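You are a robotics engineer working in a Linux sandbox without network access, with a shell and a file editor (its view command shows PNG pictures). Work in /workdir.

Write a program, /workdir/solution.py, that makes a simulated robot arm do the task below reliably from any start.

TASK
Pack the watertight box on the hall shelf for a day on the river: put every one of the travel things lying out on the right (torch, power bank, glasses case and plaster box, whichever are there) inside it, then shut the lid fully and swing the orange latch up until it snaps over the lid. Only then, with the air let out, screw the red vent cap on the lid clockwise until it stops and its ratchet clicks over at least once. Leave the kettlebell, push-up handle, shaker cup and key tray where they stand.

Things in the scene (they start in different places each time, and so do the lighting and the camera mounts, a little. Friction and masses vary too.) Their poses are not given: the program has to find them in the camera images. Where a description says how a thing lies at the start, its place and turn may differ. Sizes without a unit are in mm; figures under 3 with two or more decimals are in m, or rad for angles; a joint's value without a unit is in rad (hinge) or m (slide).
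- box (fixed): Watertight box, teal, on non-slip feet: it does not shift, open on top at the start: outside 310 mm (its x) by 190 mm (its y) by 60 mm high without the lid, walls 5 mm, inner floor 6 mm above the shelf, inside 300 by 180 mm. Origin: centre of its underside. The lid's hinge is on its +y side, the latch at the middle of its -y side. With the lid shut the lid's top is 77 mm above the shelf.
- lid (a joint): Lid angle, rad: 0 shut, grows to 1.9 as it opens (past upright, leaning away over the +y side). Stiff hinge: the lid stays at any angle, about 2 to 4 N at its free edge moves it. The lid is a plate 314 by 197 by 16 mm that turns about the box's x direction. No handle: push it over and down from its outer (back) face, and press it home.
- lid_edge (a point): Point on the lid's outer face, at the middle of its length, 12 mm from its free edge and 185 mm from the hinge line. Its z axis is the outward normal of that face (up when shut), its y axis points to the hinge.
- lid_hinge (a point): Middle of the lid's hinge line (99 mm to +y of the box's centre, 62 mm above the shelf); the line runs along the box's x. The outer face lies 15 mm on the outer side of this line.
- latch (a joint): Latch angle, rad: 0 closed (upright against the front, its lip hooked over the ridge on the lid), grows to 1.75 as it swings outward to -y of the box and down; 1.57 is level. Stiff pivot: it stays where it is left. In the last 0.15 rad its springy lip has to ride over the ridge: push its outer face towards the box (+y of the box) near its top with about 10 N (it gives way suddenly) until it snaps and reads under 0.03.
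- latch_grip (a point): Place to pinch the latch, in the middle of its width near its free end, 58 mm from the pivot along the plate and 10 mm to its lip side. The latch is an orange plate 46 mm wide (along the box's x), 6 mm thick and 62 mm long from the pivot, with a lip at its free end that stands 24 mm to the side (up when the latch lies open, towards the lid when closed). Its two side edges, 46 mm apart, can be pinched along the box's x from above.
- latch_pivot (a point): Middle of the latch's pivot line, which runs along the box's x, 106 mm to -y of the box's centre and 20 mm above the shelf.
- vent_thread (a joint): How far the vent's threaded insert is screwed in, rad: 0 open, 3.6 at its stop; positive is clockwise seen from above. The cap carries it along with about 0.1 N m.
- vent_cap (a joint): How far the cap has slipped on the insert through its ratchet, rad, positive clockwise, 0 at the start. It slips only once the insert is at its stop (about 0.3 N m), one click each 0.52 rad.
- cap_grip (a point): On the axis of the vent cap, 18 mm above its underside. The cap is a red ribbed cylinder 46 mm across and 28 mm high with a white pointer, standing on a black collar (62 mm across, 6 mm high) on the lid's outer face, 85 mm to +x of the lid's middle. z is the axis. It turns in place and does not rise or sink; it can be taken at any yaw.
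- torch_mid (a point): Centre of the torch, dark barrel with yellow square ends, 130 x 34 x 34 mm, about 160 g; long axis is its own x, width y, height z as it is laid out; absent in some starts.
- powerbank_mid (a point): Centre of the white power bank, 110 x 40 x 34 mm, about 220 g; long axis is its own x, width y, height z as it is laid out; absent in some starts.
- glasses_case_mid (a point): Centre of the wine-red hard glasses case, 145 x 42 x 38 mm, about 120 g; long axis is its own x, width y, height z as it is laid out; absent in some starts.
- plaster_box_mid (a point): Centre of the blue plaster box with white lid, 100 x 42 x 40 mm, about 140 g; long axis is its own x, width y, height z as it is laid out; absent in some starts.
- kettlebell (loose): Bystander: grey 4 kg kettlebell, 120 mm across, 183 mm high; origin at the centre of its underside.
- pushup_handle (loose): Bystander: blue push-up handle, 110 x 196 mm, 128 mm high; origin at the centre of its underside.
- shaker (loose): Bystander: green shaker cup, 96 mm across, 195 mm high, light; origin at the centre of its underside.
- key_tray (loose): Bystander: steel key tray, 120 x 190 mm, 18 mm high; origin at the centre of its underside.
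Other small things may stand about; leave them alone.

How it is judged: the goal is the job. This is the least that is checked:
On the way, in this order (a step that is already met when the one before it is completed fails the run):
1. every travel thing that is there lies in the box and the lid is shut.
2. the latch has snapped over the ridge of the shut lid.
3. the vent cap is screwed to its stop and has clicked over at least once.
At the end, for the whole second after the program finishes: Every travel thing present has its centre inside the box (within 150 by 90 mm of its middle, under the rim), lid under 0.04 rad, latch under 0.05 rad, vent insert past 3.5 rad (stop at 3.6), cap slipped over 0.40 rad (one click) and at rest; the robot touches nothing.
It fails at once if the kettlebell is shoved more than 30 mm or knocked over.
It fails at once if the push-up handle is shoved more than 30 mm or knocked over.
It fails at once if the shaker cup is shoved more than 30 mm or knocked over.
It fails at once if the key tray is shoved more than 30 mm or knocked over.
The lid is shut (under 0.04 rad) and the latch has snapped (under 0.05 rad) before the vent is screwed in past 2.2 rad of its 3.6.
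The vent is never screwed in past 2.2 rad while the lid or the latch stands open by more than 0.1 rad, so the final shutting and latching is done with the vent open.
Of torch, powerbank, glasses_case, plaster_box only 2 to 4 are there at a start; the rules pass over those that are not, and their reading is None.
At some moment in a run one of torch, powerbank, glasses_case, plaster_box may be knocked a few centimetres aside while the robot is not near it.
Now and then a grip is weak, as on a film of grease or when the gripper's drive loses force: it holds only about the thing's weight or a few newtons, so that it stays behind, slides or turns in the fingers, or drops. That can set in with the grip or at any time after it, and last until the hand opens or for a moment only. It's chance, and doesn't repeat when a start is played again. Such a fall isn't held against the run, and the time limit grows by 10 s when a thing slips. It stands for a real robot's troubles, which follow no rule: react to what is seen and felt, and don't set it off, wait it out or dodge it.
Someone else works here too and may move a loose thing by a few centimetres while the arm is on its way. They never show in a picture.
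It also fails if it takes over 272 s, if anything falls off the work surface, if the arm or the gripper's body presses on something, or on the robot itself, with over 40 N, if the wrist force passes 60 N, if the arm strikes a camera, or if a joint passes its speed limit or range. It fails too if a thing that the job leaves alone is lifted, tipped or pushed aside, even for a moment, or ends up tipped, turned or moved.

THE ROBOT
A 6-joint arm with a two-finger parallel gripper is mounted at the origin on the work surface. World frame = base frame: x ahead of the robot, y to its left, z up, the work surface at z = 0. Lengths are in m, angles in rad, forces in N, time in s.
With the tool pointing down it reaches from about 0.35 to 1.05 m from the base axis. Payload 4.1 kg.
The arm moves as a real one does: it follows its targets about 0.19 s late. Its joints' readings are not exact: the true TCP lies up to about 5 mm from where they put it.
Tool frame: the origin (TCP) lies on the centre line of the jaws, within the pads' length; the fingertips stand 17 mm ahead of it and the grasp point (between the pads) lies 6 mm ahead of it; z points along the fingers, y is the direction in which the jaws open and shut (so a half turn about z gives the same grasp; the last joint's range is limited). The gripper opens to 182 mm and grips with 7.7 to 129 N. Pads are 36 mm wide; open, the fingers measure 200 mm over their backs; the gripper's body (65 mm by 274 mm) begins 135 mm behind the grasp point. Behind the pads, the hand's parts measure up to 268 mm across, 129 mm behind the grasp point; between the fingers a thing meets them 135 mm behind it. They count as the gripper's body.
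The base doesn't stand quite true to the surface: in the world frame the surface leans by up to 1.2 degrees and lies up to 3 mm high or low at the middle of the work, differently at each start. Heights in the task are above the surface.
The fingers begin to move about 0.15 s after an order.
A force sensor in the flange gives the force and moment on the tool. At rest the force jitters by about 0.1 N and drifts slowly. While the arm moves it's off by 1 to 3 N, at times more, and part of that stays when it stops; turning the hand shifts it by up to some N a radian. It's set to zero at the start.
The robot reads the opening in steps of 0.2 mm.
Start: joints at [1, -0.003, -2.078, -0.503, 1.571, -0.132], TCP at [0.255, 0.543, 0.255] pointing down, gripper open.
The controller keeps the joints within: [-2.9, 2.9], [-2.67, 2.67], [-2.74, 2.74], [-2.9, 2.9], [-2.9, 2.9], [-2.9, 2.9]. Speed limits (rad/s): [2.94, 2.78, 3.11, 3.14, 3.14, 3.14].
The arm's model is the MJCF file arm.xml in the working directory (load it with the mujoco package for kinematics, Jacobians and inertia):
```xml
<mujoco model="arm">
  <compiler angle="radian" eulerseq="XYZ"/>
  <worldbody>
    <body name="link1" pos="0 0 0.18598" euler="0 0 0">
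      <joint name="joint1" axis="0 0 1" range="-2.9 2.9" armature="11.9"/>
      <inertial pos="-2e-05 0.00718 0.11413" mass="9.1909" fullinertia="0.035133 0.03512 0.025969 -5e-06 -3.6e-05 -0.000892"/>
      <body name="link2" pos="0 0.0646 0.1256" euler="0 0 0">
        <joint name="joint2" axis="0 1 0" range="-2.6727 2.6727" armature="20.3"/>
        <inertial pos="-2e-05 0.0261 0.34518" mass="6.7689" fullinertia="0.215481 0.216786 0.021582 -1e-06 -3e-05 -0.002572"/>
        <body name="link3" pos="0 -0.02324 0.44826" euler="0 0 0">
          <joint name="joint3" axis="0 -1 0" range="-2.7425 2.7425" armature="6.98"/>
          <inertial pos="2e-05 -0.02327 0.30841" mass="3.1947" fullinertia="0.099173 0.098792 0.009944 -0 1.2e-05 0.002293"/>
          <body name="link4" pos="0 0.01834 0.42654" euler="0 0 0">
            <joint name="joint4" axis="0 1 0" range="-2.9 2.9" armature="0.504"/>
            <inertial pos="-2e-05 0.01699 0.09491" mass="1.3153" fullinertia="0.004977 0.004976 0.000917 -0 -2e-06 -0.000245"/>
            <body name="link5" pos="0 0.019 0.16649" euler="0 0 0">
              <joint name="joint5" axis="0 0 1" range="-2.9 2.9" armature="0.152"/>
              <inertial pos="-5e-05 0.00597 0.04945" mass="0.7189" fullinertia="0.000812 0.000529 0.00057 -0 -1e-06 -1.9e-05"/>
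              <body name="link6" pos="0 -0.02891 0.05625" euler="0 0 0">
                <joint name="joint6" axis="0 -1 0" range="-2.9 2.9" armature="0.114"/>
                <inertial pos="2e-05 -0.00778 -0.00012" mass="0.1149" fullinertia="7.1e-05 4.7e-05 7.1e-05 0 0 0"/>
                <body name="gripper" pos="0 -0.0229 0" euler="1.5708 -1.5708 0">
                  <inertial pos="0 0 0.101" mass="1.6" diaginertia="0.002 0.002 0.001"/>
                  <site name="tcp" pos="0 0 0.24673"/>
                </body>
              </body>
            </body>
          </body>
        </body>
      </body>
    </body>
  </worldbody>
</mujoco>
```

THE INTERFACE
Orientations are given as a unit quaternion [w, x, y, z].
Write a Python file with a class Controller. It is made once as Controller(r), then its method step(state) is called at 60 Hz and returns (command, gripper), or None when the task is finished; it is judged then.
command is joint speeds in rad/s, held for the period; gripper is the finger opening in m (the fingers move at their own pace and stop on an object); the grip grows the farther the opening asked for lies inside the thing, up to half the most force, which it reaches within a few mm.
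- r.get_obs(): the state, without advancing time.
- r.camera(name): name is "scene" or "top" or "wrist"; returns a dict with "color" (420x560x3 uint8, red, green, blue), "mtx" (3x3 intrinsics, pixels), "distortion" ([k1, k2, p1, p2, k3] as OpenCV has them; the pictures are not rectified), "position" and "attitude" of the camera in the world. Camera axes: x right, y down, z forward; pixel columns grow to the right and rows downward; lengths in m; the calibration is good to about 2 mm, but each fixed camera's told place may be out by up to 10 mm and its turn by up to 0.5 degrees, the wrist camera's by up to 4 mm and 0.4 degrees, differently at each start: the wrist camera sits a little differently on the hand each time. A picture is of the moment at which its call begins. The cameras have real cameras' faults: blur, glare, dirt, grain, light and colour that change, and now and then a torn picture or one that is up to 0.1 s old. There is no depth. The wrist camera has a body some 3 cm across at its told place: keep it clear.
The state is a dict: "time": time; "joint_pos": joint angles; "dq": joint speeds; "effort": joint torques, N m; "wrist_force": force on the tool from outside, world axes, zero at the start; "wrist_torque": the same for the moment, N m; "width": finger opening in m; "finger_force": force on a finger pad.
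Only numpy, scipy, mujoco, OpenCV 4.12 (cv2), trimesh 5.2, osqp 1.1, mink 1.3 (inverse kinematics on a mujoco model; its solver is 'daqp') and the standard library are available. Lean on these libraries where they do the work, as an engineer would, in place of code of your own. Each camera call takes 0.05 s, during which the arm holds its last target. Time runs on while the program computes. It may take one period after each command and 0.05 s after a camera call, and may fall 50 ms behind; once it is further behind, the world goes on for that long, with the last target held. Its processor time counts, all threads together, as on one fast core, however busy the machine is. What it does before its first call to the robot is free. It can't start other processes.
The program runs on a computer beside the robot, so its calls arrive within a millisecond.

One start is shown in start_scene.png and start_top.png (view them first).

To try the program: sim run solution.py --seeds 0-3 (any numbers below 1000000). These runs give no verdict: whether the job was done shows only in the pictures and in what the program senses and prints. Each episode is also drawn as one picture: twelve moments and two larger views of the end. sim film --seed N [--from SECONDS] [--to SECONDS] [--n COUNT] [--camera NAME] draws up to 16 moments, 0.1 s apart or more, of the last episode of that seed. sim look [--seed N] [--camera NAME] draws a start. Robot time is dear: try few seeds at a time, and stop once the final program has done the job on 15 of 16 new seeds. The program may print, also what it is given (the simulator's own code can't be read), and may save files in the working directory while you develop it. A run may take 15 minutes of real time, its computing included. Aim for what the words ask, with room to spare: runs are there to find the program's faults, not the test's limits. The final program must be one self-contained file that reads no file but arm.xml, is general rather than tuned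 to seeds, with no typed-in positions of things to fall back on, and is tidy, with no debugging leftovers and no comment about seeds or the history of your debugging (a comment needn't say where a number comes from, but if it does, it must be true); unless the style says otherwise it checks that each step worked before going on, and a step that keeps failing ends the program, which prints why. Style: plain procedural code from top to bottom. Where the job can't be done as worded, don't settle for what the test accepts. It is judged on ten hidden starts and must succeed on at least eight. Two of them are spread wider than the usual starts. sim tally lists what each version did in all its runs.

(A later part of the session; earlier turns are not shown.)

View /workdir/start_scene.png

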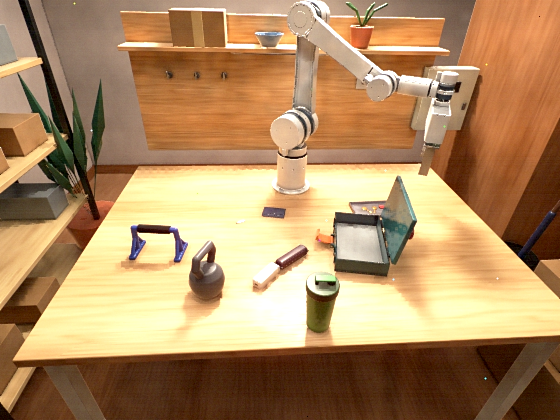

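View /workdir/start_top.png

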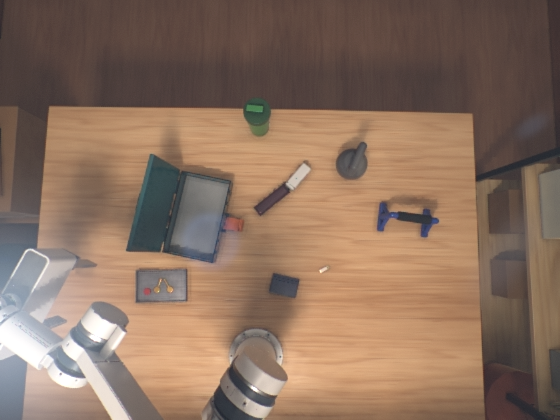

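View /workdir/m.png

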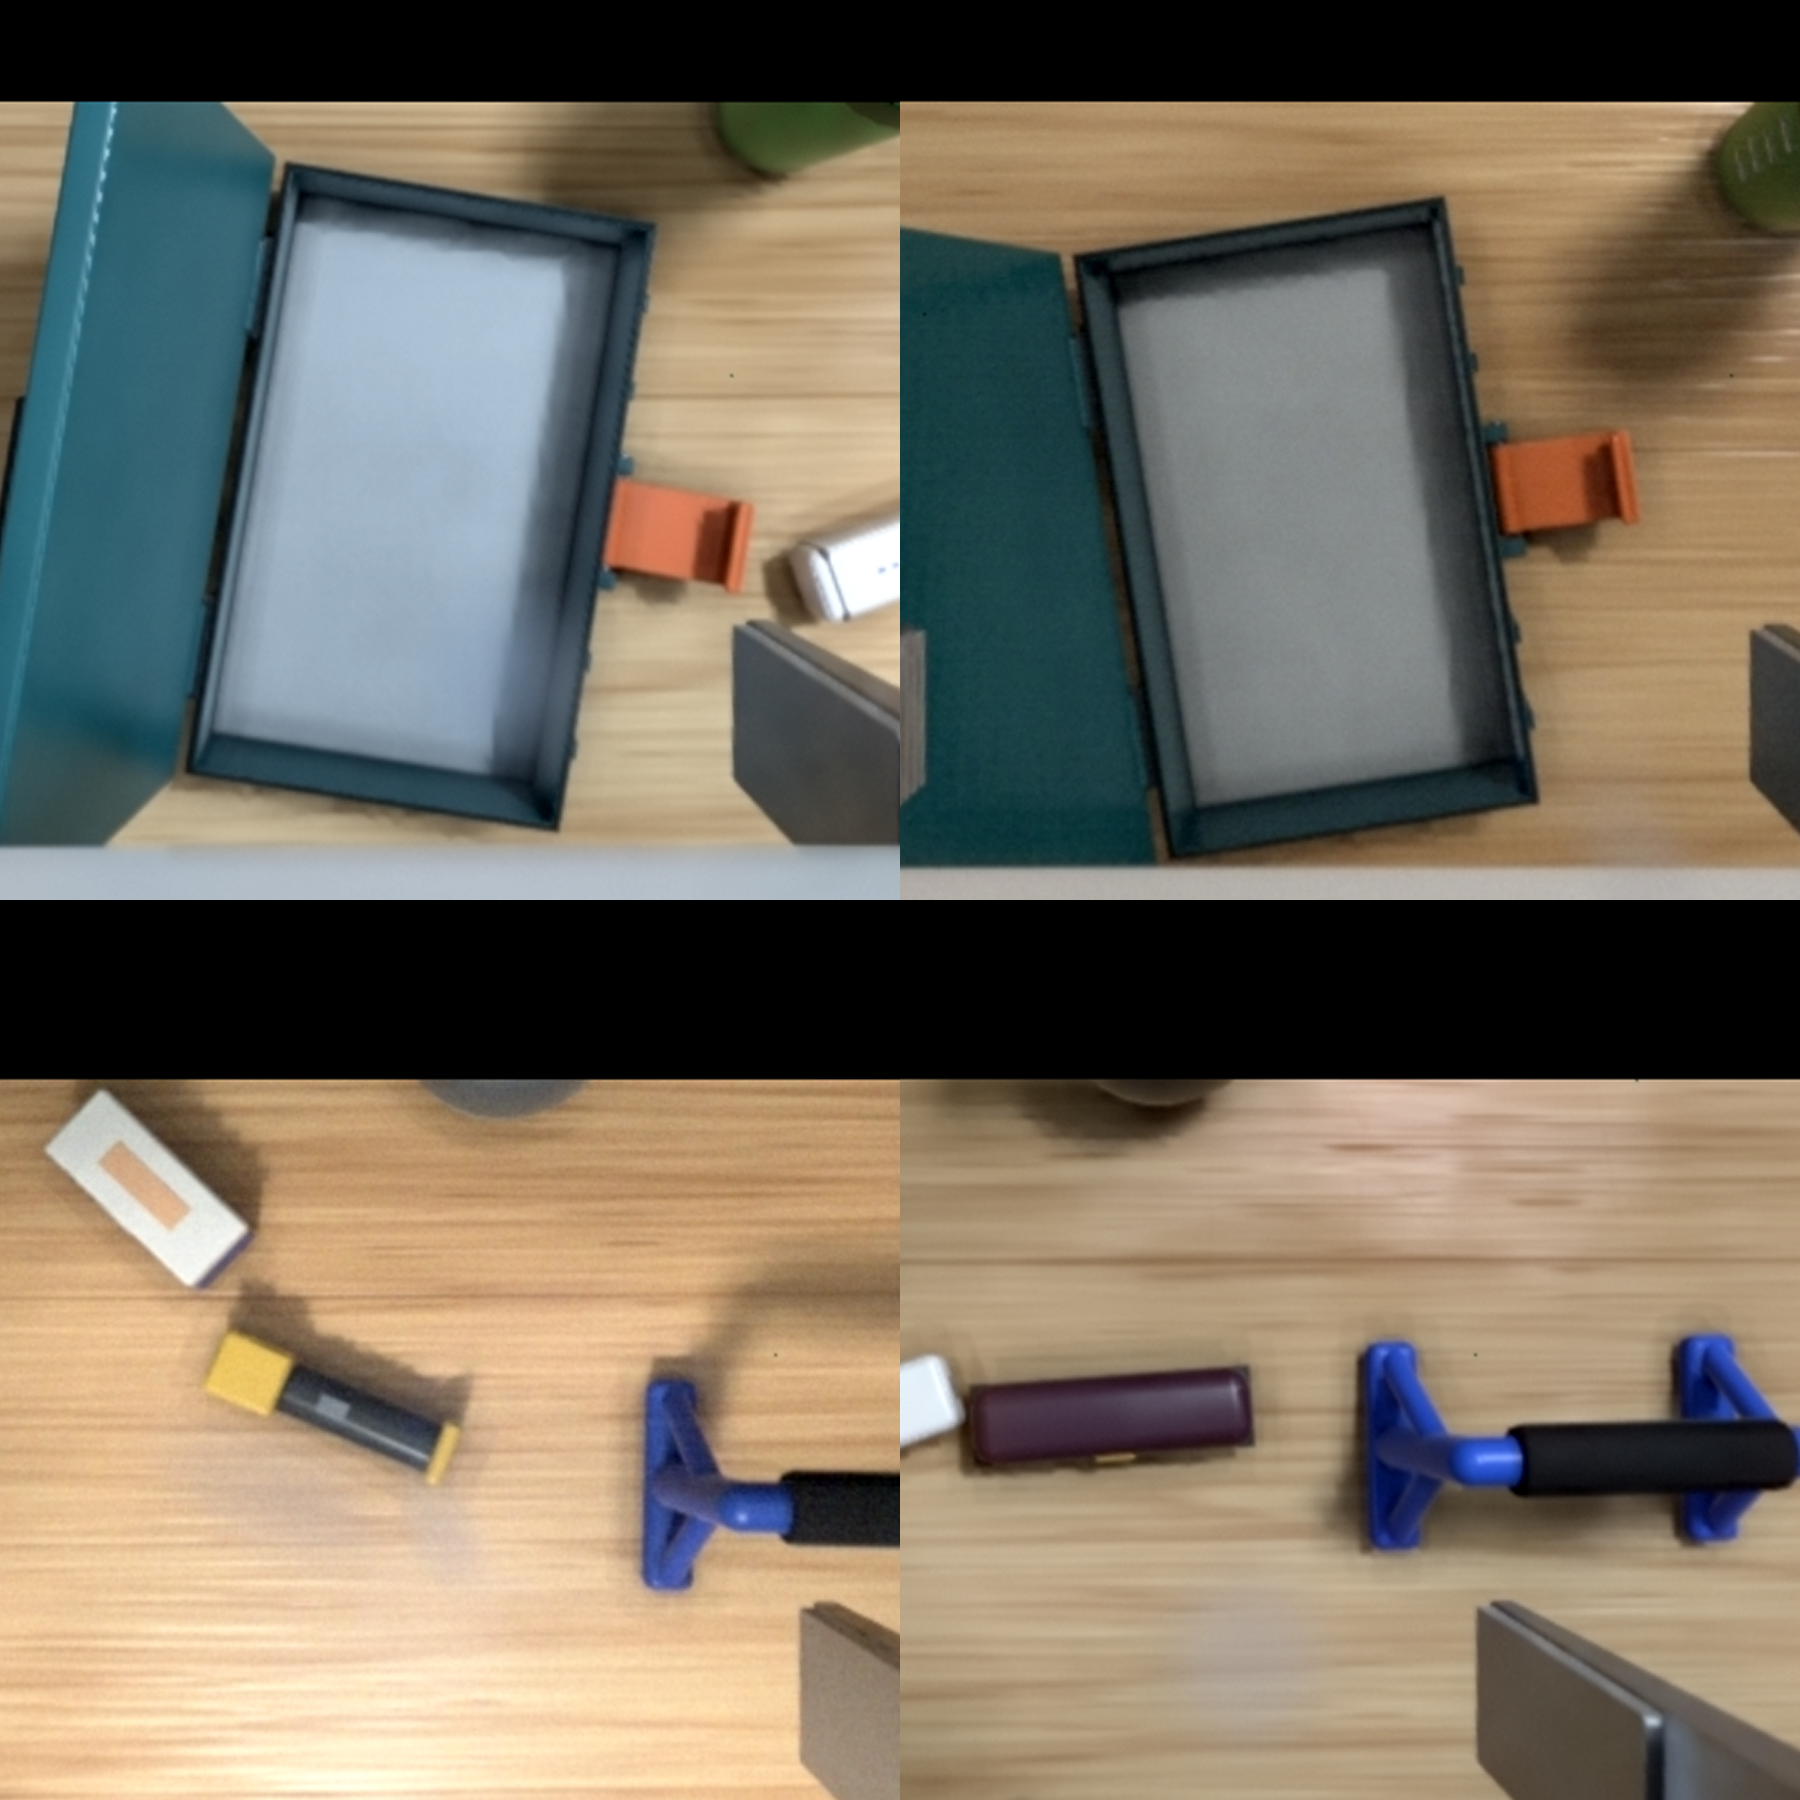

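```bash
cd /workdir; cat > dev/vis.py <<'E'
from types import SimpleNamespace
import cv2, numpy as np
from scipy.spatial.transform import Rotation
cv2.setNumThreads(1)
# ---------------------------------------------------------------- pictures
# Colours are logarithms relative to the wood around: (lightness, blue minus red, green minus both).
TO_LUV = np.float32([[1 / 3, 1 / 3, 1 / 3], [-1, 0, 1], [-.5, 1, -.5]])
COLOURS = {  # lower and upper corner of each colour's range
    "white": ([-.2, .15, -.2], [1.5, 1.0, .08]),
    "floor": ([-1.0, .2, -.2], [.7, 1.0, .1]),
    "tan": ([-.3, -.3, -.2], [1.1, .3, .05]),
    "wine": ([-2.5, -.1, -.5], [-.4, .8, -.07]),
    "black": ([-2.5, .15, -.2], [-.35, 1.1, .08]),
    "grey": ([-2.0, .25, -.2], [-.1, 1.1, .08]),
    "yellow": ([-.7, -1.5, .04], [.6, -.1, .6]),
    "orange": ([-.9, -1.5, -.5], [.5, -.12, -.03]),
    "green": ([-2.0, -.3, .2], [.4, 1.1, 1.5]),
    "teal": ([-2.5, .5, -.15], [0., 2.2, .5]),
    "blue": ([-2.0, .8, -.9], [.2, 2.8, -.1]),
}


def make_view(frames):
    shot = frames[-1]
    rgb = np.median([f["color"] for f in frames], axis=0).astype(np.float32)
    if np.any(shot["distortion"]):
        rgb = cv2.undistort(rgb, shot["mtx"], shot["distortion"])
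    luv = np.log(cv2.GaussianBlur(rgb, (0, 0), .6) + 22) @ TO_LUV.T
    small = cv2.resize(luv, None, fx=.125, fy=.125, interpolation=cv2.INTER_AREA)
    wood = cv2.inRange(small, (0, -.95, -.04), (9, -.2, .2)) / np.float32(255)
    wood *= np.exp(2 * (small[..., 0] - small[..., 0].max()))
    blur = lambda a: cv2.GaussianBlur(a, (0, 0), 5) + .02 * cv2.GaussianBlur(a, (0, 0), 20)
    ground = blur(small * wood[..., None]) / (blur(wood)[..., None] + 1e-12)
    luv -= cv2.resize(ground, luv.shape[1::-1])
    turn = Rotation.from_quat(shot["attitude"], scalar_first=True).as_matrix()
    return SimpleNamespace(image=np.dstack([luv, np.ones_like(luv[..., 0])]), mtx=shot["mtx"],
                           turn=turn, place=np.array(shot["position"]))


def project(view, points):
    p = (points - view.place.astype(np.float32)) @ (view.mtx @ view.turn.T).T.astype(np.float32)
    return p[..., :2] / np.maximum(p[..., 2:], 1e-3)


def sample(view, points):
    """Colour at an (n, m, 3) array of points, and 1 where it can be seen."""
    got = cv2.remap(view.image, project(view, points).astype(np.float32), None, cv2.INTER_LINEAR)
    return got[..., :3], got[..., 3] > .99


def hide(view, corners, margin=3):
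    outline = cv2.convexHull(np.int32(np.clip(project(view, corners), -9999, 9999)))
    cv2.fillConvexPoly(view.image, outline, (0, 0, 0, 0))
    cv2.polylines(view.image, [outline], True, (0, 0, 0, 0), 2 * margin)


def likeness(colour, low, high):
    inside = np.minimum(colour - low, high - colour) / np.float32([.3, .2, .08])
    return np.clip(np.minimum(np.minimum(inside[..., 0], inside[..., 1]), inside[..., 2]) + .5, 0, 1)

# ---------------------------------------------------------------- models
def side(a, b, top, bottom, contrast, n=5):
    """Straight piece of an outline, the thing being on its left. A side that faces the camera ends at `bottom`."""
    a, b = np.array(a), np.array(b)
    along = (b - a) / np.linalg.norm(b - a)
    xy = a + np.linspace(.12, .88, n)[:, None] * (b - a)
    return [[*p, top, bottom, along[1], -along[0], *contrast] for p in xy]


def rectangle(x0, x1, y0, y1, top, bottom, contrast, n=5):
    c = [(x0, y0), (x1, y0), (x1, y1), (x0, y1)]
    return [side(c[i], c[(i + 1) % 4], top, bottom, contrast, n) for i in range(4)]


def circle(radius, z, contrast):
    arcs = np.linspace(0, 2 * np.pi, 24, endpoint=False).reshape(6, 4)
    return [[[radius * np.cos(a), radius * np.sin(a), z, z, np.cos(a), np.sin(a), *contrast] for a in arc] for arc in arcs]


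def patch(colour, xs, ys, z):
    return [[x, y, z, *COLOURS[colour][0], *COLOURS[colour][1]] for x in xs for y in ys]


def make_model(sides, patches, period):
    def shares(groups):
        member = np.repeat(np.eye(len(groups)), [len(g) for g in groups], axis=0)
        return np.float32(member / member.sum(0))
    return SimpleNamespace(edges=np.float32(np.vstack(sides)), sides=shares(sides),
                           spots=np.float32(np.vstack(patches)), patches=shares(patches), period=period)


WHITER, DARKER, YELLOWER = (3, 3, 0), (-2, 0, 0), (0, -2, 5)
TEALER, ORANGER, GREENER, BLUER = (-.6, 1.3, 1), (0, -2, -4), (0, 0, 3), (0, 1, 0)
MODELS = {
    "torch": make_model(
        rectangle(-.057, .031, -.0135, .0135, .017, .017, DARKER) + rectangle(.031, .065, -.017, .017, .034, .01, YELLOWER, 3)[:3],
        [patch("black", (-.045, -.03, -.015, .023), (-.005, .005), .028), patch("yellow", (.041, .055), (-.007, .007), .034)], 2 * np.pi),
    "power bank": make_model(
        rectangle(-.055, .055, -.02, .02, .031, .008, WHITER),
        [patch("white", (-.04, -.025, .025, .04), (-.01, .01), .034), patch("white", (-.015, 0, .015), (-.005, .005), .034)], np.pi),
    "glasses case": make_model(
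        rectangle(-.0725, .0725, -.021, .021, .032, .004, (-1.5, 0, -3)),
        [patch("wine", (-.058, -.035, -.012, .012, .035, .058), (-.011, .011), .038)], np.pi),
    "plaster box": make_model(
        rectangle(-.05, .05, -.021, .021, .04, .036, (3.5, 1.5, 0)),
        [patch("white", (-.04, -.033, .033, .04), (-.012, 0, .012), .04), patch("tan", (-.015, 0, .015), (0,), .04)], np.pi),
    "box": make_model(
        [side((-.155, -.095), (-.035, -.095), .06, 0, TEALER, 8), side((.035, -.095), (.155, -.095), .06, 0, TEALER, 8),
         side((.155, -.095), (.155, .095), .06, 0, TEALER, 10), side((-.155, .095), (-.155, -.095), .06, 0, TEALER, 10),
         side((-.023, -.11), (-.023, -.165), .018, .013, ORANGER), side((.023, -.165), (.023, -.11), .018, .013, ORANGER)],
        [patch("floor", (-.09, 0, .09), (-.04, .04), .006), patch("orange", (-.01, .01), (-.135, -.15), .018),
         patch("teal", (-.12, -.04, .04, .12), (.125,), .14)], 2 * np.pi),
    "shaker": make_model(circle(.048, .175, GREENER), [patch("green", (-.025, 0, .025), (-.025, 0, .025), .18)], 0),
    "kettlebell": make_model(circle(.06, .06, (-1, 1.5, 0)), [patch("grey", (-.033, 0, .033), (-.033, 0, .033), .09)], 0),
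    "push-up handle": make_model(
        rectangle(-.055, .055, -.098, -.072, .01, .005, BLUER) + rectangle(-.055, .055, .072, .098, .01, .005, BLUER)
        + rectangle(-.016, .016, -.06, .06, .112, .112, DARKER)[1::2],
        [patch("blue", (-.04, -.02, .02, .04), (-.085, .085), .012), patch("black", (0,), (-.04, -.02, 0, .02, .04), .12)], np.pi),
}


def spread(poses, xy, z):
    """Points (xy, z) of a thing's own frame in the world, for each pose (x, y, height of its underside, yaw)."""
    c, s = np.cos(poses[:, 3:]), np.sin(poses[:, 3:])
    return np.stack([poses[:, :1] + c * xy[:, 0] - s * xy[:, 1], poses[:, 1:2] + s * xy[:, 0] + c * xy[:, 1], poses[:, 2:3] + z], -1)


def evidence(view, model, poses, reach):
    """For each pose, how well the outline and the colours agree with the picture (-1 to 1), and the share in sight."""
    e, spots = model.edges, model.spots
    c, s = np.cos(poses[:, 3:]), np.sin(poses[:, 3:])
    dx, dy = np.float32(view.place[0]) - poses[:, :1], np.float32(view.place[1]) - poses[:, 1:2]
    facing = (c * dx + s * dy - e[:, 0]) * e[:, 4] + (c * dy - s * dx - e[:, 1]) * e[:, 5] > 0
    z = np.where(facing, e[:, 3], e[:, 2])
    inner, seen_in = sample(view, spread(poses, e[:, :2] - reach * e[:, 4:6], z))
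    outer, seen_out = sample(view, spread(poses, e[:, :2] + reach * e[:, 4:6], z))
    seen = np.float32(seen_in & seen_out)
    step = np.clip(np.einsum("nmk,mk->nm", inner - outer, e[:, 6:]), -3, 3)
    share = seen @ model.sides
    step = (step * seen) @ model.sides / np.maximum(share, 1e-3)
    outline = (share * step / (np.abs(step) + .6)).mean(1)
    colour, seen = sample(view, spread(poses, spots[:, :2], spots[:, 2]))
    colours = (((2 * likeness(colour, spots[:, 3:6], spots[:, 6:]) - 1) * seen) @ model.patches).mean(1)
    return outline, colours, share.mean(1)


def score(views, model, poses, reach):
    poses, total = np.float32(poses), []
    for part in np.array_split(poses, len(poses) // 4000 + 1):
        total.append(sum(np.array([1, .35, 0]) @ evidence(view, model, part, reach) for view in views))
    return np.concatenate(total)


def refine(views, model, pose, steps=(.004, .002, .001, .0005)):
    """Climb from a pose to the best one near it, on finer and finer grids."""
    size = np.abs(model.edges[:, :2]).max()
    k = np.arange(-2, 3)
    grid = np.stack(np.meshgrid(k, k, 0, k / size if model.period else 0), -1).reshape(-1, 4)
    for step in steps:
        poses = pose + step * grid
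        pose = poses[np.argmax(score(views, model, poses, max(1.3 * step, .002)))]
    return pose


def search(views, model, centre, span, step=.006, count=4):
    """The best pose within `span` of `centre` (x, y, height of the underside), or None."""
    xs, ys = (np.arange(-s, s + 1e-9, step) for s in np.broadcast_to(span, 2))
    grid = np.float32(np.stack(np.meshgrid(xs, ys, 0, indexing="ij"), -1)[:, :, 0] + centre[:3])
    key = model.spots[0]
    like = np.max([likeness(c, key[3:6], key[6:]) * seen for c, seen in (sample(v, grid + np.float32([0, 0, key[2]])) for v in views)], axis=0)
    width = 2 * int(np.hypot(*key[:2]) / step / 1.5) + 1
    places = grid[cv2.blur(like, (width, width)) > model.fill]
    if not len(places):
        return None
    size = np.abs(model.edges[:, :2]).max()
    yaws = np.arange(0, model.period + 1e-9, 1.6 * step / size)
    poses = np.c_[np.repeat(places, len(yaws), axis=0), np.tile(yaws, len(places))]
    scores, found = score(views, model, poses, step), []
    for _ in range(count):
        best = poses[np.argmax(scores)]
        found.append(refine(views, model, best, [s for s in (.008, .004, .002, .001, .0005) if s < step]))
        scores[np.linalg.norm(poses[:, :2] - best[:2], axis=1) < .02] = -9
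    return found[np.argmax(score(views, model, found, .003))]
for k,m in MODELS.items(): m.fill={'box':.4,'push-up handle':.03,'shaker':.5,'kettlebell':.5}.get(k,.22)
E
cat > dev/t1.py <<'E'
import sys; sys.path.insert(0,'dev')
import pickle,glob,time
from vis import *
from probe0 import fk
def block(lo,hi): return np.stack(np.meshgrid(*zip(lo,hi)),-1).reshape(-1,3)
def load(f):
    p,l=pickle.load(open(f,'rb'))
    G=[p[0:6:2],p[1:6:2],p[6:9],p[9:12],p[12:15]]
    V=[make_view(g) for g in G]
    for g,v in zip(G,V): v.rgb=cv2.undistort(g[0]['color'],v.mtx,g[0]['distortion'])[...,::-1].copy()
    for g,v in list(zip(G,V))[2:]:
        P,R=fk(g[0]['q']); v.image[278:]=0
        for s in(-1,1): hide(v,block((-.021,s*.087,-.13),(.021,s*.104,.019))@R.T+P)
    return V
def draw(v,m,pose,col):
    e=m.edges
    for u in project(v,spread(np.float32([pose]),e[:,:2],e[:,2]))[0]: cv2.circle(v.rgb,tuple(np.int32(np.clip(u,-999,999))),1,col,-1)
if __name__=='__main__':
  rows=[]
  for f in sorted(glob.glob('dev/d1/s*.pkl')):
    V=load(f); print(f)
    for n,m in MODELS.items():
        out=''
        for vs in ([V[0]],[V[2]] if n=='box' else V[3:]):
            t=time.process_time()
            p=search(vs,m,np.array([.6,.15 if n=='box' else -.3,0]),(.4,.4),.014 if n=='box' else .009 if n[0] in'sk' or n[:2]=='pu' else .006)
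            t=time.process_time()-t
            if p is None: out+=' '*62; continue
            ev=np.array([evidence(v,m,np.float32([p]),.003) for v in vs])[...,0]; ev=ev[np.argmax(ev[:,2])]
            out+=f' | {p[0]:.3f} {p[1]:6.3f} {p[3]:5.2f}  e{ev[0]:5.2f} c{ev[1]:5.2f} v{ev[2]:.2f} t{t:.2f} {"*" if ev[0]+.35*ev[1]>.65*ev[2] else " "}'
            if ev[0]+.35*ev[1]>.65*ev[2]:
                for v in vs: draw(v,m,p,(0,0,255))
        print(f'  {n:15}',out)
    rows.append(np.hstack([V[i].rgb[:300] for i in (0,2,3,4)]))
  cv2.imwrite('m0.png',np.vstack(rows[:7]));cv2.imwrite('m1.png',np.vstack(rows[7:]))
E
OMP_NUM_THREADS=1 python dev/t1.py
```

```text
dev/d1/s00.pkl
  torch            | 0.367 -0.378  5.40  e 0.53 c 0.75 v1.00 t0.23 * | 0.493 -0.559  4.49  e 0.38 c 0.00 v1.00 t0.29  
  power bank       | 0.463 -0.598  1.02  e 0.24 c-0.60 v1.00 t0.03   | 0.803 -0.356  1.31  e 0.39 c-0.35 v1.00 t0.03  
  glasses case     | 0.646 -0.313  2.36  e 0.55 c 1.00 v1.00 t0.05 * | 0.636 -0.307  2.31  e 0.64 c 1.00 v1.00 t0.07 *
  plaster box      | 0.585  0.093  1.56  e 0.16 c 0.15 v1.00 t0.03   | 0.778 -0.309  2.74  e 0.26 c 0.23 v1.00 t0.03  
  box              | 0.466  0.277  0.20  e 0.34 c 0.83 v1.00 t0.21   | 0.458  0.245  0.21  e 0.23 c 0.54 v0.73 t0.08  
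  shaker           | 0.735 -0.140  0.00  e 0.35 c 1.00 v1.00 t0.01 * | 0.727 -0.136  0.00  e 0.43 c 0.06 v1.00 t0.01  
  kettlebell       | 0.822 -0.373  0.00  e 0.35 c 0.99 v1.00 t0.01 * | 0.815 -0.363  0.00  e 0.40 c 0.92 v1.00 t0.01 *
  push-up handle   | 0.507 -0.522 -0.16  e 0.44 c 0.88 v1.00 t0.11 * | 0.502 -0.517  3.00  e 0.53 c 0.88 v0.94 t0.23 *
dev/d1/s01.pkl
  torch            | 0.492 -0.581  4.75  e 0.40 c 0.00 v1.00 t0.27   | 0.706 -0.007  6.29  e 0.40 c 0.00 v1.00 t0.96  
  power bank       | 0.479 -0.398 -0.05  e 0.64 c 1.00 v1.00 t0.09 * | 0.608 -0.201  2.67  e 0.70 c 0.56 v1.00 t0.15 *
  glasses case     | 0.412 -0.224  0.43  e 0.59 c 1.00 v1.00 t0.08 * | 0.667 -0.301  1.76  e 0.29 c 0.48 v1.00 t0.41  
  plaster box      | 0.600 -0.194  2.65  e 0.69 c 1.00 v1.00 t0.08 * | 0.604 -0.203  2.68  e 0.82 c 1.00 v1.00 t0.14 *
  box              | 0.562  0.072  0.08  e 0.39 c 0.88 v1.00 t0.18 * | 0.564  0.064  6.37  e 0.49 c 0.79 v0.83 t0.16 *
  shaker           | 0.747 -0.086  0.00  e 0.26 c 0.85 v1.00 t0.01   | 0.743 -0.062  0.00  e 0.22 c-0.22 v0.58 t0.01  
  kettlebell       | 0.687 -0.306  0.00  e 0.37 c 1.00 v1.00 t0.01 * | 0.696 -0.320  0.00  e 0.41 c 1.00 v1.00 t0.02 *
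  push-up handle   | 0.487 -0.554  3.24  e 0.42 c 1.00 v1.00 t0.10 * | 0.491 -0.557  0.09  e 0.32 c 0.87 v0.94 t0.31 *
dev/d1/s02.pkl
  torch            | 0.552 -0.612  4.54  e 0.46 c 0.00 v1.00 t0.13   | 0.524 -0.660  4.90  e 0.19 c 0.50 v0.62 t0.48  
  power bank       | 0.439 -0.411  2.94  e 0.69 c 1.00 v1.00 t0.03 * | 0.426 -0.409  2.95  e 0.76 c 1.00 v1.00 t0.07 *
  glasses case     | 0.425 -0.103  2.22  e 0.62 c 1.00 v1.00 t0.06 * | 0.419 -0.120  2.27  e 0.23 c 0.51 v0.60 t0.05 *
  plaster box      | 0.437 -0.406  2.96  e 0.63 c-0.00 v1.00 t0.03   | 0.430 -0.406  2.95  e 0.75 c-0.00 v1.00 t0.06 *
  box              | 0.495  0.255  6.11  e 0.36 c 0.99 v1.00 t0.11 * | 0.475  0.242  6.12  e 0.40 c 0.72 v0.71 t0.11 *
  shaker           | 0.807 -0.061  0.00  e 0.40 c 1.00 v1.00 t0.01 *                                                              
  kettlebell       | 0.719 -0.353  0.00  e 0.33 c 0.95 v1.00 t0.01 * | 0.712 -0.355  0.00  e 0.37 c 1.00 v1.00 t0.01 *
  push-up handle   | 0.539 -0.579  3.01  e 0.43 c 0.88 v1.00 t0.09 * | 0.527 -0.575  3.02  e 0.54 c 1.00 v1.00 t0.21 *
dev/d1/s05.pkl
  torch            | 0.406 -0.455  5.03  e 0.52 c 0.75 v1.00 t0.35 * | 0.620 -0.299  5.58  e 0.30 c-0.10 v1.00 t1.11  
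  power bank       | 0.588  0.064  1.37  e 0.39 c 0.95 v1.00 t0.06 *                                                              
  glasses case     | 0.643 -0.273  0.29  e 0.50 c 1.00 v1.00 t0.06 * | 0.657 -0.293  0.22  e 0.44 c 0.88 v1.00 t0.48 *
  plaster box      | 0.585  0.059  1.37  e 0.40 c-0.04 v1.00 t0.05                                                                
  box              | 0.475  0.120  6.10  e 0.38 c 0.86 v1.00 t0.23 * | 0.482  0.126  6.04  e 0.40 c 0.62 v0.67 t0.12 *
  shaker           | 0.770 -0.102  0.00  e 0.26 c 0.90 v1.00 t0.01   | 0.769 -0.067  0.00  e 0.20 c 0.00 v0.58 t0.01  
  kettlebell       | 0.834 -0.393  0.00  e 0.38 c 0.99 v1.00 t0.01 * | 0.839 -0.390  0.00  e 0.25 c 1.00 v0.71 t0.02 *
  push-up handle   | 0.557 -0.499  0.12  e 0.42 c 0.88 v1.00 t0.10 * | 0.565 -0.495  0.12  e 0.48 c 0.82 v1.00 t0.25 *
dev/d1/s06.pkl
  torch            | 0.544 -0.277  1.14  e 0.44 c 0.89 v1.00 t0.26 * | 0.551 -0.269  1.28  e 0.54 c 0.98 v1.00 t0.48 *
  power bank       | 0.661 -0.184  0.80  e 0.70 c 0.61 v1.00 t0.06 * | 0.650 -0.173  0.73  e 0.54 c 0.48 v1.00 t0.06 *
  glasses case     | 0.508 -0.586  1.53  e 0.38 c 0.12 v1.00 t0.04                                                                
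  plaster box      | 0.657 -0.182  0.83  e 0.73 c 1.00 v1.00 t0.05 * | 0.655 -0.174  0.81  e 0.81 c 1.00 v1.00 t0.06 *
  box              | 0.533  0.127  6.23  e 0.42 c 0.83 v1.00 t0.15 * | 0.531  0.127  6.23  e 0.45 c 0.92 v0.77 t0.13 *
  shaker           | 0.791 -0.088  0.00  e 0.38 c 1.00 v1.00 t0.01 * | 0.792 -0.083  0.00  e 0.34 c 0.78 v0.67 t0.01 *
  kettlebell       | 0.747 -0.361  0.00  e 0.36 c 0.95 v1.00 t0.01 * | 0.745 -0.349  0.00  e 0.41 c 0.97 v1.00 t0.01 *
  push-up handle   | 0.508 -0.535  0.01  e 0.40 c 0.97 v1.00 t0.09 * | 0.504 -0.527 -0.04  e 0.55 c 0.88 v1.00 t0.24 *
dev/d1/s07.pkl
  torch            | 0.519 -0.224  5.84  e 0.52 c 0.75 v1.00 t0.21 * | 0.510 -0.215  5.85  e 0.67 c 1.00 v1.00 t0.37 *
  power bank       | 0.430 -0.122  2.51  e 0.75 c 1.00 v1.00 t0.04 * | 0.386 -0.336  1.37  e 0.65 c 0.59 v0.95 t0.07 *
  glasses case     | 0.530 -0.581  1.84  e 0.43 c 0.40 v1.00 t0.05   | 0.510 -0.570  1.86  e 0.45 c 0.74 v1.00 t0.11 *
  plaster box      | 0.393 -0.342  1.28  e 0.73 c 1.00 v1.00 t0.05 * | 0.391 -0.337  1.28  e 0.78 c 1.00 v0.95 t0.07 *
  box              | 0.505  0.189  0.05  e 0.39 c 0.94 v1.00 t0.18 * | 0.502  0.188  0.03  e 0.39 c 0.70 v0.73 t0.09 *
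  shaker           | 0.755 -0.081  0.00  e 0.15 c-0.23 v1.00 t0.01   | 0.751 -0.073  0.00  e 0.31 c 0.44 v0.62 t0.01 *
  kettlebell       | 0.682 -0.276  0.00  e 0.34 c 0.67 v1.00 t0.01   | 0.682 -0.271  0.00  e 0.46 c 1.00 v1.00 t0.01 *
  push-up handle   | 0.516 -0.532  0.25  e 0.45 c 1.00 v1.00 t0.12 * | 0.512 -0.525  0.22  e 0.62 c 0.87 v1.00 t0.20 *
dev/d1/s08.pkl
  torch            | 0.352 -0.011  4.88  e 0.23 c 0.07 v1.00 t0.23   | 0.452 -0.662  4.89  e 0.31 c 0.38 v0.67 t0.53 *
  power bank       | 0.554 -0.381  0.37  e 0.71 c 1.00 v1.00 t0.09 * | 0.552 -0.370  0.39  e 0.80 c 1.00 v1.00 t0.14 *
  glasses case     | 0.648 -0.299  0.42  e 0.54 c 1.00 v1.00 t0.09 * | 0.647 -0.289  0.40  e 0.60 c 1.00 v1.00 t0.08 *
  plaster box      | 0.442 -0.206  1.55  e 0.68 c 1.00 v1.00 t0.09 * | 0.439 -0.198  1.58  e 0.79 c 1.00 v1.00 t0.14 *
  box              | 0.490  0.051  6.27  e 0.41 c 0.72 v1.00 t0.14 * | 0.486  0.067 -0.09  e 0.26 c 0.68 v0.52 t0.10 *
  shaker           | 0.763 -0.105  0.00  e 0.32 c 0.92 v1.00 t0.01   | 0.762 -0.099  0.00  e 0.45 c 1.00 v0.83 t0.01 *
  kettlebell       | 0.833 -0.314  0.00  e 0.29 c 0.98 v1.00 t0.01   | 0.833 -0.304  0.00  e 0.31 c 0.97 v0.79 t0.01 *
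  push-up handle   | 0.518 -0.497  2.72  e 0.10 c-0.67 v1.00 t0.03   | 0.484 -0.563 -0.29  e 0.47 c 1.00 v0.90 t0.21 *
dev/d1/s09.pkl
  torch            | 0.443 -0.325  5.37  e 0.54 c 0.58 v1.00 t0.19 * | 0.431 -0.323  5.40  e 0.60 c 0.99 v1.00 t0.57 *
  power bank       | 0.551 -0.392  2.49  e 0.63 c 0.99 v1.00 t0.14 * | 0.536 -0.392  2.48  e 0.59 c 0.44 v1.00 t0.12 *
  glasses case     | 0.534 -0.601  1.66  e 0.29 c 0.47 v1.00 t0.09   | 0.523 -0.605  2.29  e 0.22 c 0.10 v1.00 t0.02  
  plaster box      | 0.549 -0.390  2.45  e 0.69 c 0.63 v1.00 t0.13 * | 0.541 -0.391  2.48  e 0.81 c 1.00 v1.00 t0.12 *
  box              | 0.528  0.075  0.14  e 0.22 c 0.91 v1.00 t0.18   | 0.521  0.043  0.16  e 0.31 c 0.85 v0.53 t0.15 *
  shaker           | 0.753 -0.104  0.00  e 0.29 c 0.96 v1.00 t0.01   | 0.746 -0.105  0.00  e 0.40 c-0.02 v1.00 t0.01  
  kettlebell       | 0.776 -0.301  0.00  e 0.32 c 0.73 v1.00 t0.01   | 0.768 -0.300  0.00  e 0.33 c 0.92 v1.00 t0.01 *
  push-up handle   | 0.523 -0.570  3.15  e 0.39 c 0.82 v1.00 t0.08 * | 0.514 -0.570  0.01  e 0.50 c 0.71 v0.96 t0.19 *
dev/d1/s10.pkl
  torch            | 0.520 -0.412  3.01  e 0.52 c 0.74 v1.00 t0.36 * | 0.520 -0.406  3.02  e 0.68 c 1.00 v1.00 t0.57 *
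  power bank       | 0.480 -0.291  2.51  e 0.65 c 0.89 v1.00 t0.06 * | 0.470 -0.281  2.50  e 0.57 c 0.52 v1.00 t0.08 *
  glasses case     | 0.500 -0.627  1.79  e 0.39 c 0.07 v1.00 t0.05   | 0.755 -0.526  0.65  e 0.27 c-0.32 v1.00 t0.07  
  plaster box      | 0.479 -0.289  2.47  e 0.72 c 1.00 v1.00 t0.06 * | 0.477 -0.283  2.48  e 0.79 c 1.00 v1.00 t0.08 *
  box              | 0.507  0.111  6.16  e 0.42 c 1.00 v1.00 t0.18 * | 0.500  0.111  6.18  e 0.42 c 0.79 v0.71 t0.16 *
  shaker           | 0.737 -0.141  0.00  e 0.34 c 1.00 v1.00 t0.01 * | 0.740 -0.138  0.00  e 0.30 c 0.20 v1.00 t0.01  
  kettlebell       | 0.620 -0.190  0.00  e 0.36 c 1.00 v1.00 t0.01 * | 0.618 -0.183  0.00  e 0.40 c 0.80 v1.00 t0.01 *
  push-up handle   | 0.492 -0.577  0.20  e 0.42 c 1.00 v1.00 t0.11 * | 0.492 -0.570  0.19  e 0.46 c 0.75 v0.84 t0.18 *
dev/d1/s11.pkl
  torch            | 0.576 -0.595  4.35  e 0.29 c 0.00 v1.00 t0.14   | 0.450 -0.370  4.68  e 0.58 c 0.97 v1.00 t0.35 *
  power bank       | 0.454 -0.205  0.72  e 0.48 c 1.00 v1.00 t0.33 * | 0.462 -0.205  0.71  e 0.79 c 1.00 v1.00 t0.11 *
  glasses case     | 0.572 -0.599  1.29  e 0.17 c 0.82 v1.00 t0.05                                                                
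  plaster box      | 0.458 -0.199  0.72  e 0.35 c 0.34 v1.00 t0.30   | 0.464 -0.209  0.71  e 0.75 c-0.00 v1.00 t0.11 *
  box              | 0.478  0.050 -0.01  e 0.31 c 0.54 v1.00 t0.23   | 0.497  0.067  6.13  e 0.18 c 0.75 v0.54 t0.10 *
  shaker           | 0.772 -0.160  0.00  e 0.17 c-0.33 v1.00 t0.01   | 0.780 -0.163  0.00  e 0.57 c 1.00 v1.00 t0.01 *
  kettlebell       | 0.718 -0.343  0.00  e 0.33 c 0.71 v1.00 t0.01   | 0.722 -0.342  0.00  e 0.33 c 0.98 v1.00 t0.01 *
  push-up handle   | 0.553 -0.643  0.01  e 0.06 c-0.68 v1.00 t0.02   | 0.568 -0.562  2.87  e 0.60 c 0.88 v1.00 t0.22 *
dev/d1/s12.pkl
  torch            | 0.422 -0.098  4.39  e 0.53 c 0.78 v1.00 t0.21 * | 0.704 -0.256  1.58  e 0.40 c 0.19 v1.00 t0.72  
  power bank       | 0.654 -0.154  2.21  e 0.72 c 0.85 v1.00 t0.03 * | 0.647 -0.151  2.35  e 0.65 c 0.63 v1.00 t0.05 *
  glasses case     | 0.547 -0.361  0.97  e 0.48 c 0.83 v1.00 t0.05 * | 0.546 -0.347  0.84  e 0.40 c 0.74 v1.00 t0.29 *
  plaster box      | 0.650 -0.153  2.21  e 0.76 c 1.00 v1.00 t0.03 * | 0.648 -0.152  2.23  e 0.83 c 1.00 v1.00 t0.04 *
  box              | 0.487  0.240  6.14  e 0.40 c 1.00 v1.00 t0.15 * | 0.483  0.238  6.13  e 0.45 c 0.52 v0.71 t0.11 *
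  shaker           | 0.750 -0.054  0.00  e 0.35 c 1.00 v1.00 t0.01 * | 0.735 -0.149  0.00  e 0.23 c-0.33 v1.00 t0.01  
  kettlebell       | 0.750 -0.304  0.00  e 0.31 c 0.83 v1.00 t0.01   | 0.751 -0.292  0.00  e 0.46 c 0.94 v1.00 t0.01 *
  push-up handle   | 0.560 -0.590  3.03  e 0.37 c 0.84 v1.00 t0.10 * | 0.560 -0.600 -0.12  e 0.29 c 0.39 v0.84 t0.24  
dev/d1/s13.pkl
  torch            | 0.687 -0.115  2.36  e 0.50 c 0.98 v1.00 t0.39 * | 0.676 -0.115  2.35  e 0.56 c 0.97 v0.89 t0.40 *
  power bank       | 0.474 -0.372  2.95  e 0.69 c 1.00 v1.00 t0.04 * | 0.465 -0.376  2.95  e 0.82 c 1.00 v1.00 t0.07 *
  glasses case     | 0.282 -0.089  0.89  e 0.21 c 0.39 v1.00 t0.04   | 0.742 -0.279  0.83  e 0.28 c-0.55 v1.00 t0.03  
  plaster box      | 0.372 -0.313  3.07  e 0.69 c 1.00 v1.00 t0.04 * | 0.467 -0.374  2.93  e 0.76 c-0.00 v1.00 t0.07 *
  box              | 0.518  0.200  6.18  e 0.35 c 0.90 v1.00 t0.21 * | 0.506  0.185  6.19  e 0.41 c 0.83 v0.73 t0.11 *
  shaker           | 0.809 -0.075  0.00  e 0.31 c 0.98 v1.00 t0.01 * | 0.808 -0.104  0.00  e 0.14 c 0.75 v0.71 t0.01  
  kettlebell       | 0.739 -0.252  0.00  e 0.27 c 0.94 v1.00 t0.01   | 0.744 -0.248  0.00  e 0.30 c 1.00 v1.00 t0.01  
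  push-up handle   | 0.451 -0.544  2.85  e 0.41 c 0.85 v1.00 t0.09 * | 0.446 -0.547  2.88  e 0.37 c 0.47 v0.70 t0.20 *
dev/d1/s14.pkl
  torch            | 0.462 -0.252  0.06  e 0.51 c 0.80 v1.00 t0.32 * | 0.459 -0.256  0.08  e 0.72 c 1.00 v1.00 t0.26 *
  power bank       | 0.890 -0.319  2.42  e 0.40 c 0.98 v1.00 t0.09 * | 0.801 -0.289  1.27  e 0.41 c 0.02 v1.00 t0.03  
  glasses case     | 0.461 -0.401  0.60  e 0.54 c 1.00 v1.00 t0.08 * | 0.461 -0.404  0.64  e 0.69 c 1.00 v1.00 t0.08 *
  plaster box      | 0.889 -0.297  2.75  e 0.35 c 0.51 v1.00 t0.09   | 0.802 -0.289  1.37  e 0.48 c-0.54 v1.00 t0.03  
  box              | 0.555  0.156  0.16  e 0.39 c 1.00 v1.00 t0.15 * | 0.553  0.148  0.15  e 0.53 c 0.92 v0.83 t0.12 *
  shaker           | 0.745 -0.105  0.00  e 0.25 c 0.52 v1.00 t0.01   | 0.747 -0.111  0.00  e 0.59 c 1.00 v1.00 t0.01 *
  kettlebell       | 0.271 -0.097  0.00  e 0.20 c 0.55 v1.00 t0.01   | 0.780 -0.303  0.00  e 0.37 c 0.88 v1.00 t0.01 *
  push-up handle   | 0.448 -0.596  0.03  e 0.41 c 0.96 v1.00 t0.10 * | 0.445 -0.597  0.00  e 0.37 c 0.52 v0.64 t0.13 *
dev/d1/s15.pkl
  torch            | 0.541 -0.571  4.76  e 0.41 c 0.00 v1.00 t0.34   | 0.508 -0.542  1.94  e 0.40 c 0.07 v0.95 t0.36  
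  power bank       | 0.542 -0.176  1.90  e 0.74 c 1.00 v1.00 t0.07 * | 0.539 -0.173  1.87  e 0.80 c 1.00 v1.00 t0.11 *
  glasses case     | 0.546 -0.307  1.66  e 0.51 c 0.94 v1.00 t0.07 * | 0.543 -0.303  1.73  e 0.68 c 1.00 v1.00 t0.09 *
  plaster box      | 0.540 -0.175  1.87  e 0.66 c 0.10 v1.00 t0.07 * | 0.540 -0.181  1.90  e 0.73 c 0.02 v1.00 t0.11 *
  box              | 0.576  0.091  6.12  e 0.43 c 1.00 v1.00 t0.14 * | 0.571  0.091  6.12  e 0.56 c 0.98 v0.88 t0.12 *
  shaker           | 0.783 -0.119  0.00  e 0.28 c 0.74 v1.00 t0.01   | 0.783 -0.116  0.00  e 0.55 c 1.00 v1.00 t0.01 *
  kettlebell       | 0.760 -0.338  0.00  e 0.32 c 0.62 v1.00 t0.01   | 0.755 -0.327  0.00  e 0.36 c 0.89 v1.00 t0.01 *
  push-up handle   | 0.529 -0.542  0.01  e 0.38 c 0.84 v1.00 t0.10 * | 0.527 -0.537  0.02  e 0.56 c 0.88 v1.00 t0.20 *
```

```bash
cd /workdir; python - <<'E'
s=open('dev/vis.py').read()
s=s.replace('''ORANGER), side((.023, -.165), (.023, -.11), .018, .013, ORANGER)],''','''ORANGER), side((.023, -.165), (.023, -.11), .018, .013, ORANGER)]
        + rectangle(-.15, .15, -.09, .09, .006, .06, (1.2, -.6, 0), 8),''')
open('dev/vis.py','w').write(s)
E
cat > dev/mot.py <<'E'
import mink, mujoco
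RATE=60
ARM = mujoco.MjModel.from_xml_path("arm.xml")
CONFIG = mink.Configuration(ARM)
TASK = mink.FrameTask("tcp", "site", 1., 1.)
DOWN = np.diag([1., -1., -1.])
bot = SimpleNamespace()
def attitude(pose):
    return Rotation.from_euler("ZYX", pose[3:]).as_matrix() @ DOWN
def hand(q):
    CONFIG.update(q)
    return CONFIG.data.site_xpos[0].copy(), CONFIG.data.site_xmat[0].reshape(3, 3).copy()
def tcp():
    return bot.level.T @ (hand(bot.state["joint_pos"])[0] - bot.origin)
def joints(pose, q, rounds=2):
    TASK.set_target(mink.SE3.from_rotation_and_translation(mink.SO3.from_matrix(bot.level @ attitude(pose)), bot.level @ pose[:3] + bot.origin))
    CONFIG.update(q)
    for _ in range(rounds):
        CONFIG.integrate_inplace(mink.solve_ik(CONFIG, [TASK], 1., "daqp", 1e-6), 1.)
    return CONFIG.q
def command(pose):
    q = joints(pose, bot.q)
    speed = np.clip((q - bot.q) * RATE, -2.4, 2.4)
    bot.q, bot.pose = bot.q + speed / RATE, np.array(pose)
    yield speed, bot.opening
def wait(t):
    for _ in range(round(t*RATE)): yield np.zeros(6), bot.opening
def move(goal, speed=.45, settle=.4):
    start=bot.pose; d=np.array(goal)-start
    T=max(np.linalg.norm(d[:3])/speed, np.abs(d[3:]).max()/1.1,0)+.35
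    for u in np.linspace(0,1,int(T*RATE))[1:]:
        yield from command(start+d*u**3*(10-15*u+6*u*u))
    yield from wait(settle)
def force(): return bot.state['wrist_force']
def feel(direction, distance, limit, speed=.01):
    zero=force(); d=np.r_[direction,0,0,0]
    for i in range(int(distance/speed*RATE)):
        yield from command(bot.pose+d*speed/RATE)
        if (zero-force())@direction>limit: return tcp()
def look(name,n=3):
    fr=[]
    for i in range(n):
        fr.append(bot.robot.camera(name)); yield from wait(1/60)
    v=make_view(fr)
    if name=='wrist':
        P,R=hand(bot.state['joint_pos']); v.image[278:]=0
        for s in(-1,1): hide(v,np.stack(np.meshgrid((-.021,.021),s*(bot.state['width']/2+np.array([-.004,.013])),(-.13,.019)),-1).reshape(-1,3)@R.T+P)
        v.tool=R
    return v
def on_box(x,y,z,yaw=0,pitch=0,roll=0):
    b=bot.box;c,s=np.cos(b[3]),np.sin(b[3])
    return np.array([b[0]+c*x-s*y,b[1]+s*x+c*y,b[2]+z,b[3]+yaw,pitch,roll])
def wrap(a,p=2*np.pi): return (a+p/2)%p-p/2
class Controller:
    def __init__(self,r):
        bot.robot=r; self.job=job()
    def step(self,state):
        bot.state=state
        return next(self.job,None)
E
cat > dev/rec.py <<'E'

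import pickle as _pk, os as _os, time as _tm, traceback as _tb
_Base=Controller
class _R:
    def __init__(s,r): s.r=r; s.pics=[]
    def get_obs(s): return s.r.get_obs()
    def camera(s,n):
        c=s.r.camera(n); s.pics.append(dict(c,name=n,t=bot.state['time'],q=bot.state['joint_pos'],width=bot.state['width'],level=bot.level.copy(),origin=bot.origin.copy())); return c
class Controller:
    def __init__(s,r): s.r=_R(r); s.c=_Base(s.r); s.log=[]
    def step(s,st):
        try: o=s.c.step(st)
        except Exception: print(_tb.format_exc()); o=None
        s.log.append(np.r_[st['time'],bot.pose,tcp(),st['wrist_force'],st['wrist_torque'],st['width'],st['finger_force'],bot.opening,st['joint_pos']])
        if o is None:
            n='dev/w/%08d.pkl'%abs(s.r.pics[0]['position'][0]*1e8)
            _pk.dump((s.r.pics,np.array(s.log),{k:v for k,v in vars(bot).items() if k in('box','mount','things','bystanders')}),open(n,'wb')); print(n)
        return o
E
cat > dev/e1.py <<'E'
def job():
    bot.q=np.array(bot.state['joint_pos']); bot.level=np.eye(3); bot.origin=np.zeros(3); bot.opening=.182
    P,R=hand(bot.q); bot.pose=np.r_[P,np.arctan2(R[1,0],R[0,0]),0,0]
    top=yield from look('top'); scene=yield from look('scene')
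    M=MODELS['box']
    bot.box=search([top,scene],M,np.array([.55,.15,0]),(.35,.4),.014); bot.box[3]=wrap(bot.box[3]); print(bot.box)
    yield from move(bot.pose+[0,0,.1,0,0,0],settle=0)
    B=[]
    for s in (1,-1):
        yield from move(on_box(0,-s*.03-.02,.33,s*np.pi/2),settle=.5)
        v=yield from look('wrist'); b=refine([v],M,bot.box,(.008,.004,.002,.001,.0005)); print(b,evidence(v,M,np.float32([b]),.002)); B.append(b)
    bot.box=np.mean(B,0); H=-np.pi/2
    bot.opening=0
    yield from move(on_box(0,0,.1,H))
    zs=[]
    for x,y in ((-.11,-.05),(.11,-.05),(.11,.05),(-.11,.05)):
        yield from move(on_box(x,y,.04,H))
        p=yield from feel(np.array([0,0,-1.]),.035,4)
        print(bot.state['time'],'touch',p); zs.append(p[2])
        if x<0 and y<0: yield from wait(.6)
        yield from move(on_box(x,y,.04,H),settle=0)
    bot.box[2]=np.mean(zs)-.023
    yield from move(on_box(0,0,.3,H),settle=0)
    yield from move(on_box(-.02,.215,.3,H),settle=0)
    def lid(a,r=.16):
        y=.099-r*np.cos(a)+.015*np.sin(a); z=.062+r*np.sin(a)+.015*np.cos(a)
        return on_box(-.02,y+.018+max(0,-np.cos(a))*(.197-r),z+.017,H)
    yield from move(lid(1.95)+np.r_[on_box(0,.01,0)[:3]-on_box(0,0,0)[:3],0,0,0])
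    print(bot.state['time'],'lid'); z=force()
    for u in np.linspace(0,1,300):
        yield from command(lid(1.95-1.88*u*u*(3-2*u)))
        if np.linalg.norm(force()-z)>25: print('abort');return
    yield from wait(.3)
    p=yield from feel(np.array([0,0,-1.]),.03,12); print(bot.state['time'],'lid top',p[2]-.017-bot.box[2])
    yield from move(bot.pose+[0,0,.03,0,0,0],settle=0)
    bot.opening=.07
    yield from move(on_box(0,-.165,.22,H)); yield from look('wrist')
    def latch(a):
        return on_box(0,-.106-.058*np.sin(a)+.01*np.cos(a),.02+.058*np.cos(a)+.01*np.sin(a)+.006,H)
    yield from move(latch(1.72),.15)
    print(bot.state['time'],'pinch'); z=force()
    bot.opening=.0445
    yield from wait(1.2); print(bot.state['width'],bot.state['finger_force'],force()-z)
    for u in np.linspace(0,1,200):
        yield from command(latch(1.72-1.3*u*u*(3-2*u)))
        if np.linalg.norm(force()-z)>30: print('abort');break
    yield from wait(.4); bot.opening=.07; yield from wait(.6)
    yield from move(bot.pose+[0,0,.06,0,0,0]); bot.opening=0
    yield from move(on_box(0,-.185,.14,H)); yield from move(on_box(0,-.185,.08,H))
    print(bot.state['time'],'push')
    d=on_box(0,1,0)[:3]-on_box(0,0,0)[:3]
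    p=yield from feel(d,.065,20,.012); print(bot.state['time'],'latch y',None if p is None else (p-bot.box[:3])@d+.018)
    yield from move(on_box(0,-.15,.08,H),settle=0); yield from move(on_box(0,-.15,.2,H),settle=0)
    bot.opening=.08
    yield from move(on_box(.085,0,.25,H)); yield from look('wrist')
    y0=bot.q[0]+2.5-bot.box[3]
    yield from move(on_box(.085,0,.2,y0)); yield from look('wrist')
    yield from move(on_box(.085,0,.107,y0),.15)
    print(bot.state['time'],'cap'); z=force()
    bot.opening=.044; yield from wait(1.2); print(bot.state['width'],bot.state['finger_force'],force()-z)
    for i in range(380):
        yield from command(bot.pose-[0,0,0,.8/60*min(1,i/15),0,0])
        if np.linalg.norm(force()-z)>35: print('abort');break
    yield from wait(.4); bot.opening=.08; yield from wait(.6)
    yield from move(bot.pose+[0,0,.1,0,0,0]); yield from look('wrist')
E
cat dev/vis.py dev/mot.py dev/e1.py dev/rec.py > dev/x.py; sim run dev/x.py --seeds 2
```

```text
seed 2: stopped at 11.33 s: the force at the wrist passed 60 N (11.33 s, 0.38 s of it while the program computed)
  peaks (forces smoothed over 0.04 s; joint_speed as a share of its limit): {'wrist_N': 60.76, 'joint_speed': 0.6}
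  printed:
    [ 0.49250002  0.24699999  0.         -0.14240272]
    [ 0.48150002  0.23999999  0.         -0.18028151] (array([0.42174548], dtype=float32), array([1.], dtype=float32), array([1.], dtype=float32))
    [ 0.47950002  0.24499999  0.         -0.17712495] (array([0.4166394], dtype=float32), array([0.6666667], dtype=float32), array([0.96999997], dtype=float32))
    11.225 touch [0.36402684 0.21310729 0.02412733]
seed 2 drawn, picture: /workdir/pics/film_18_2.png
1 run
```

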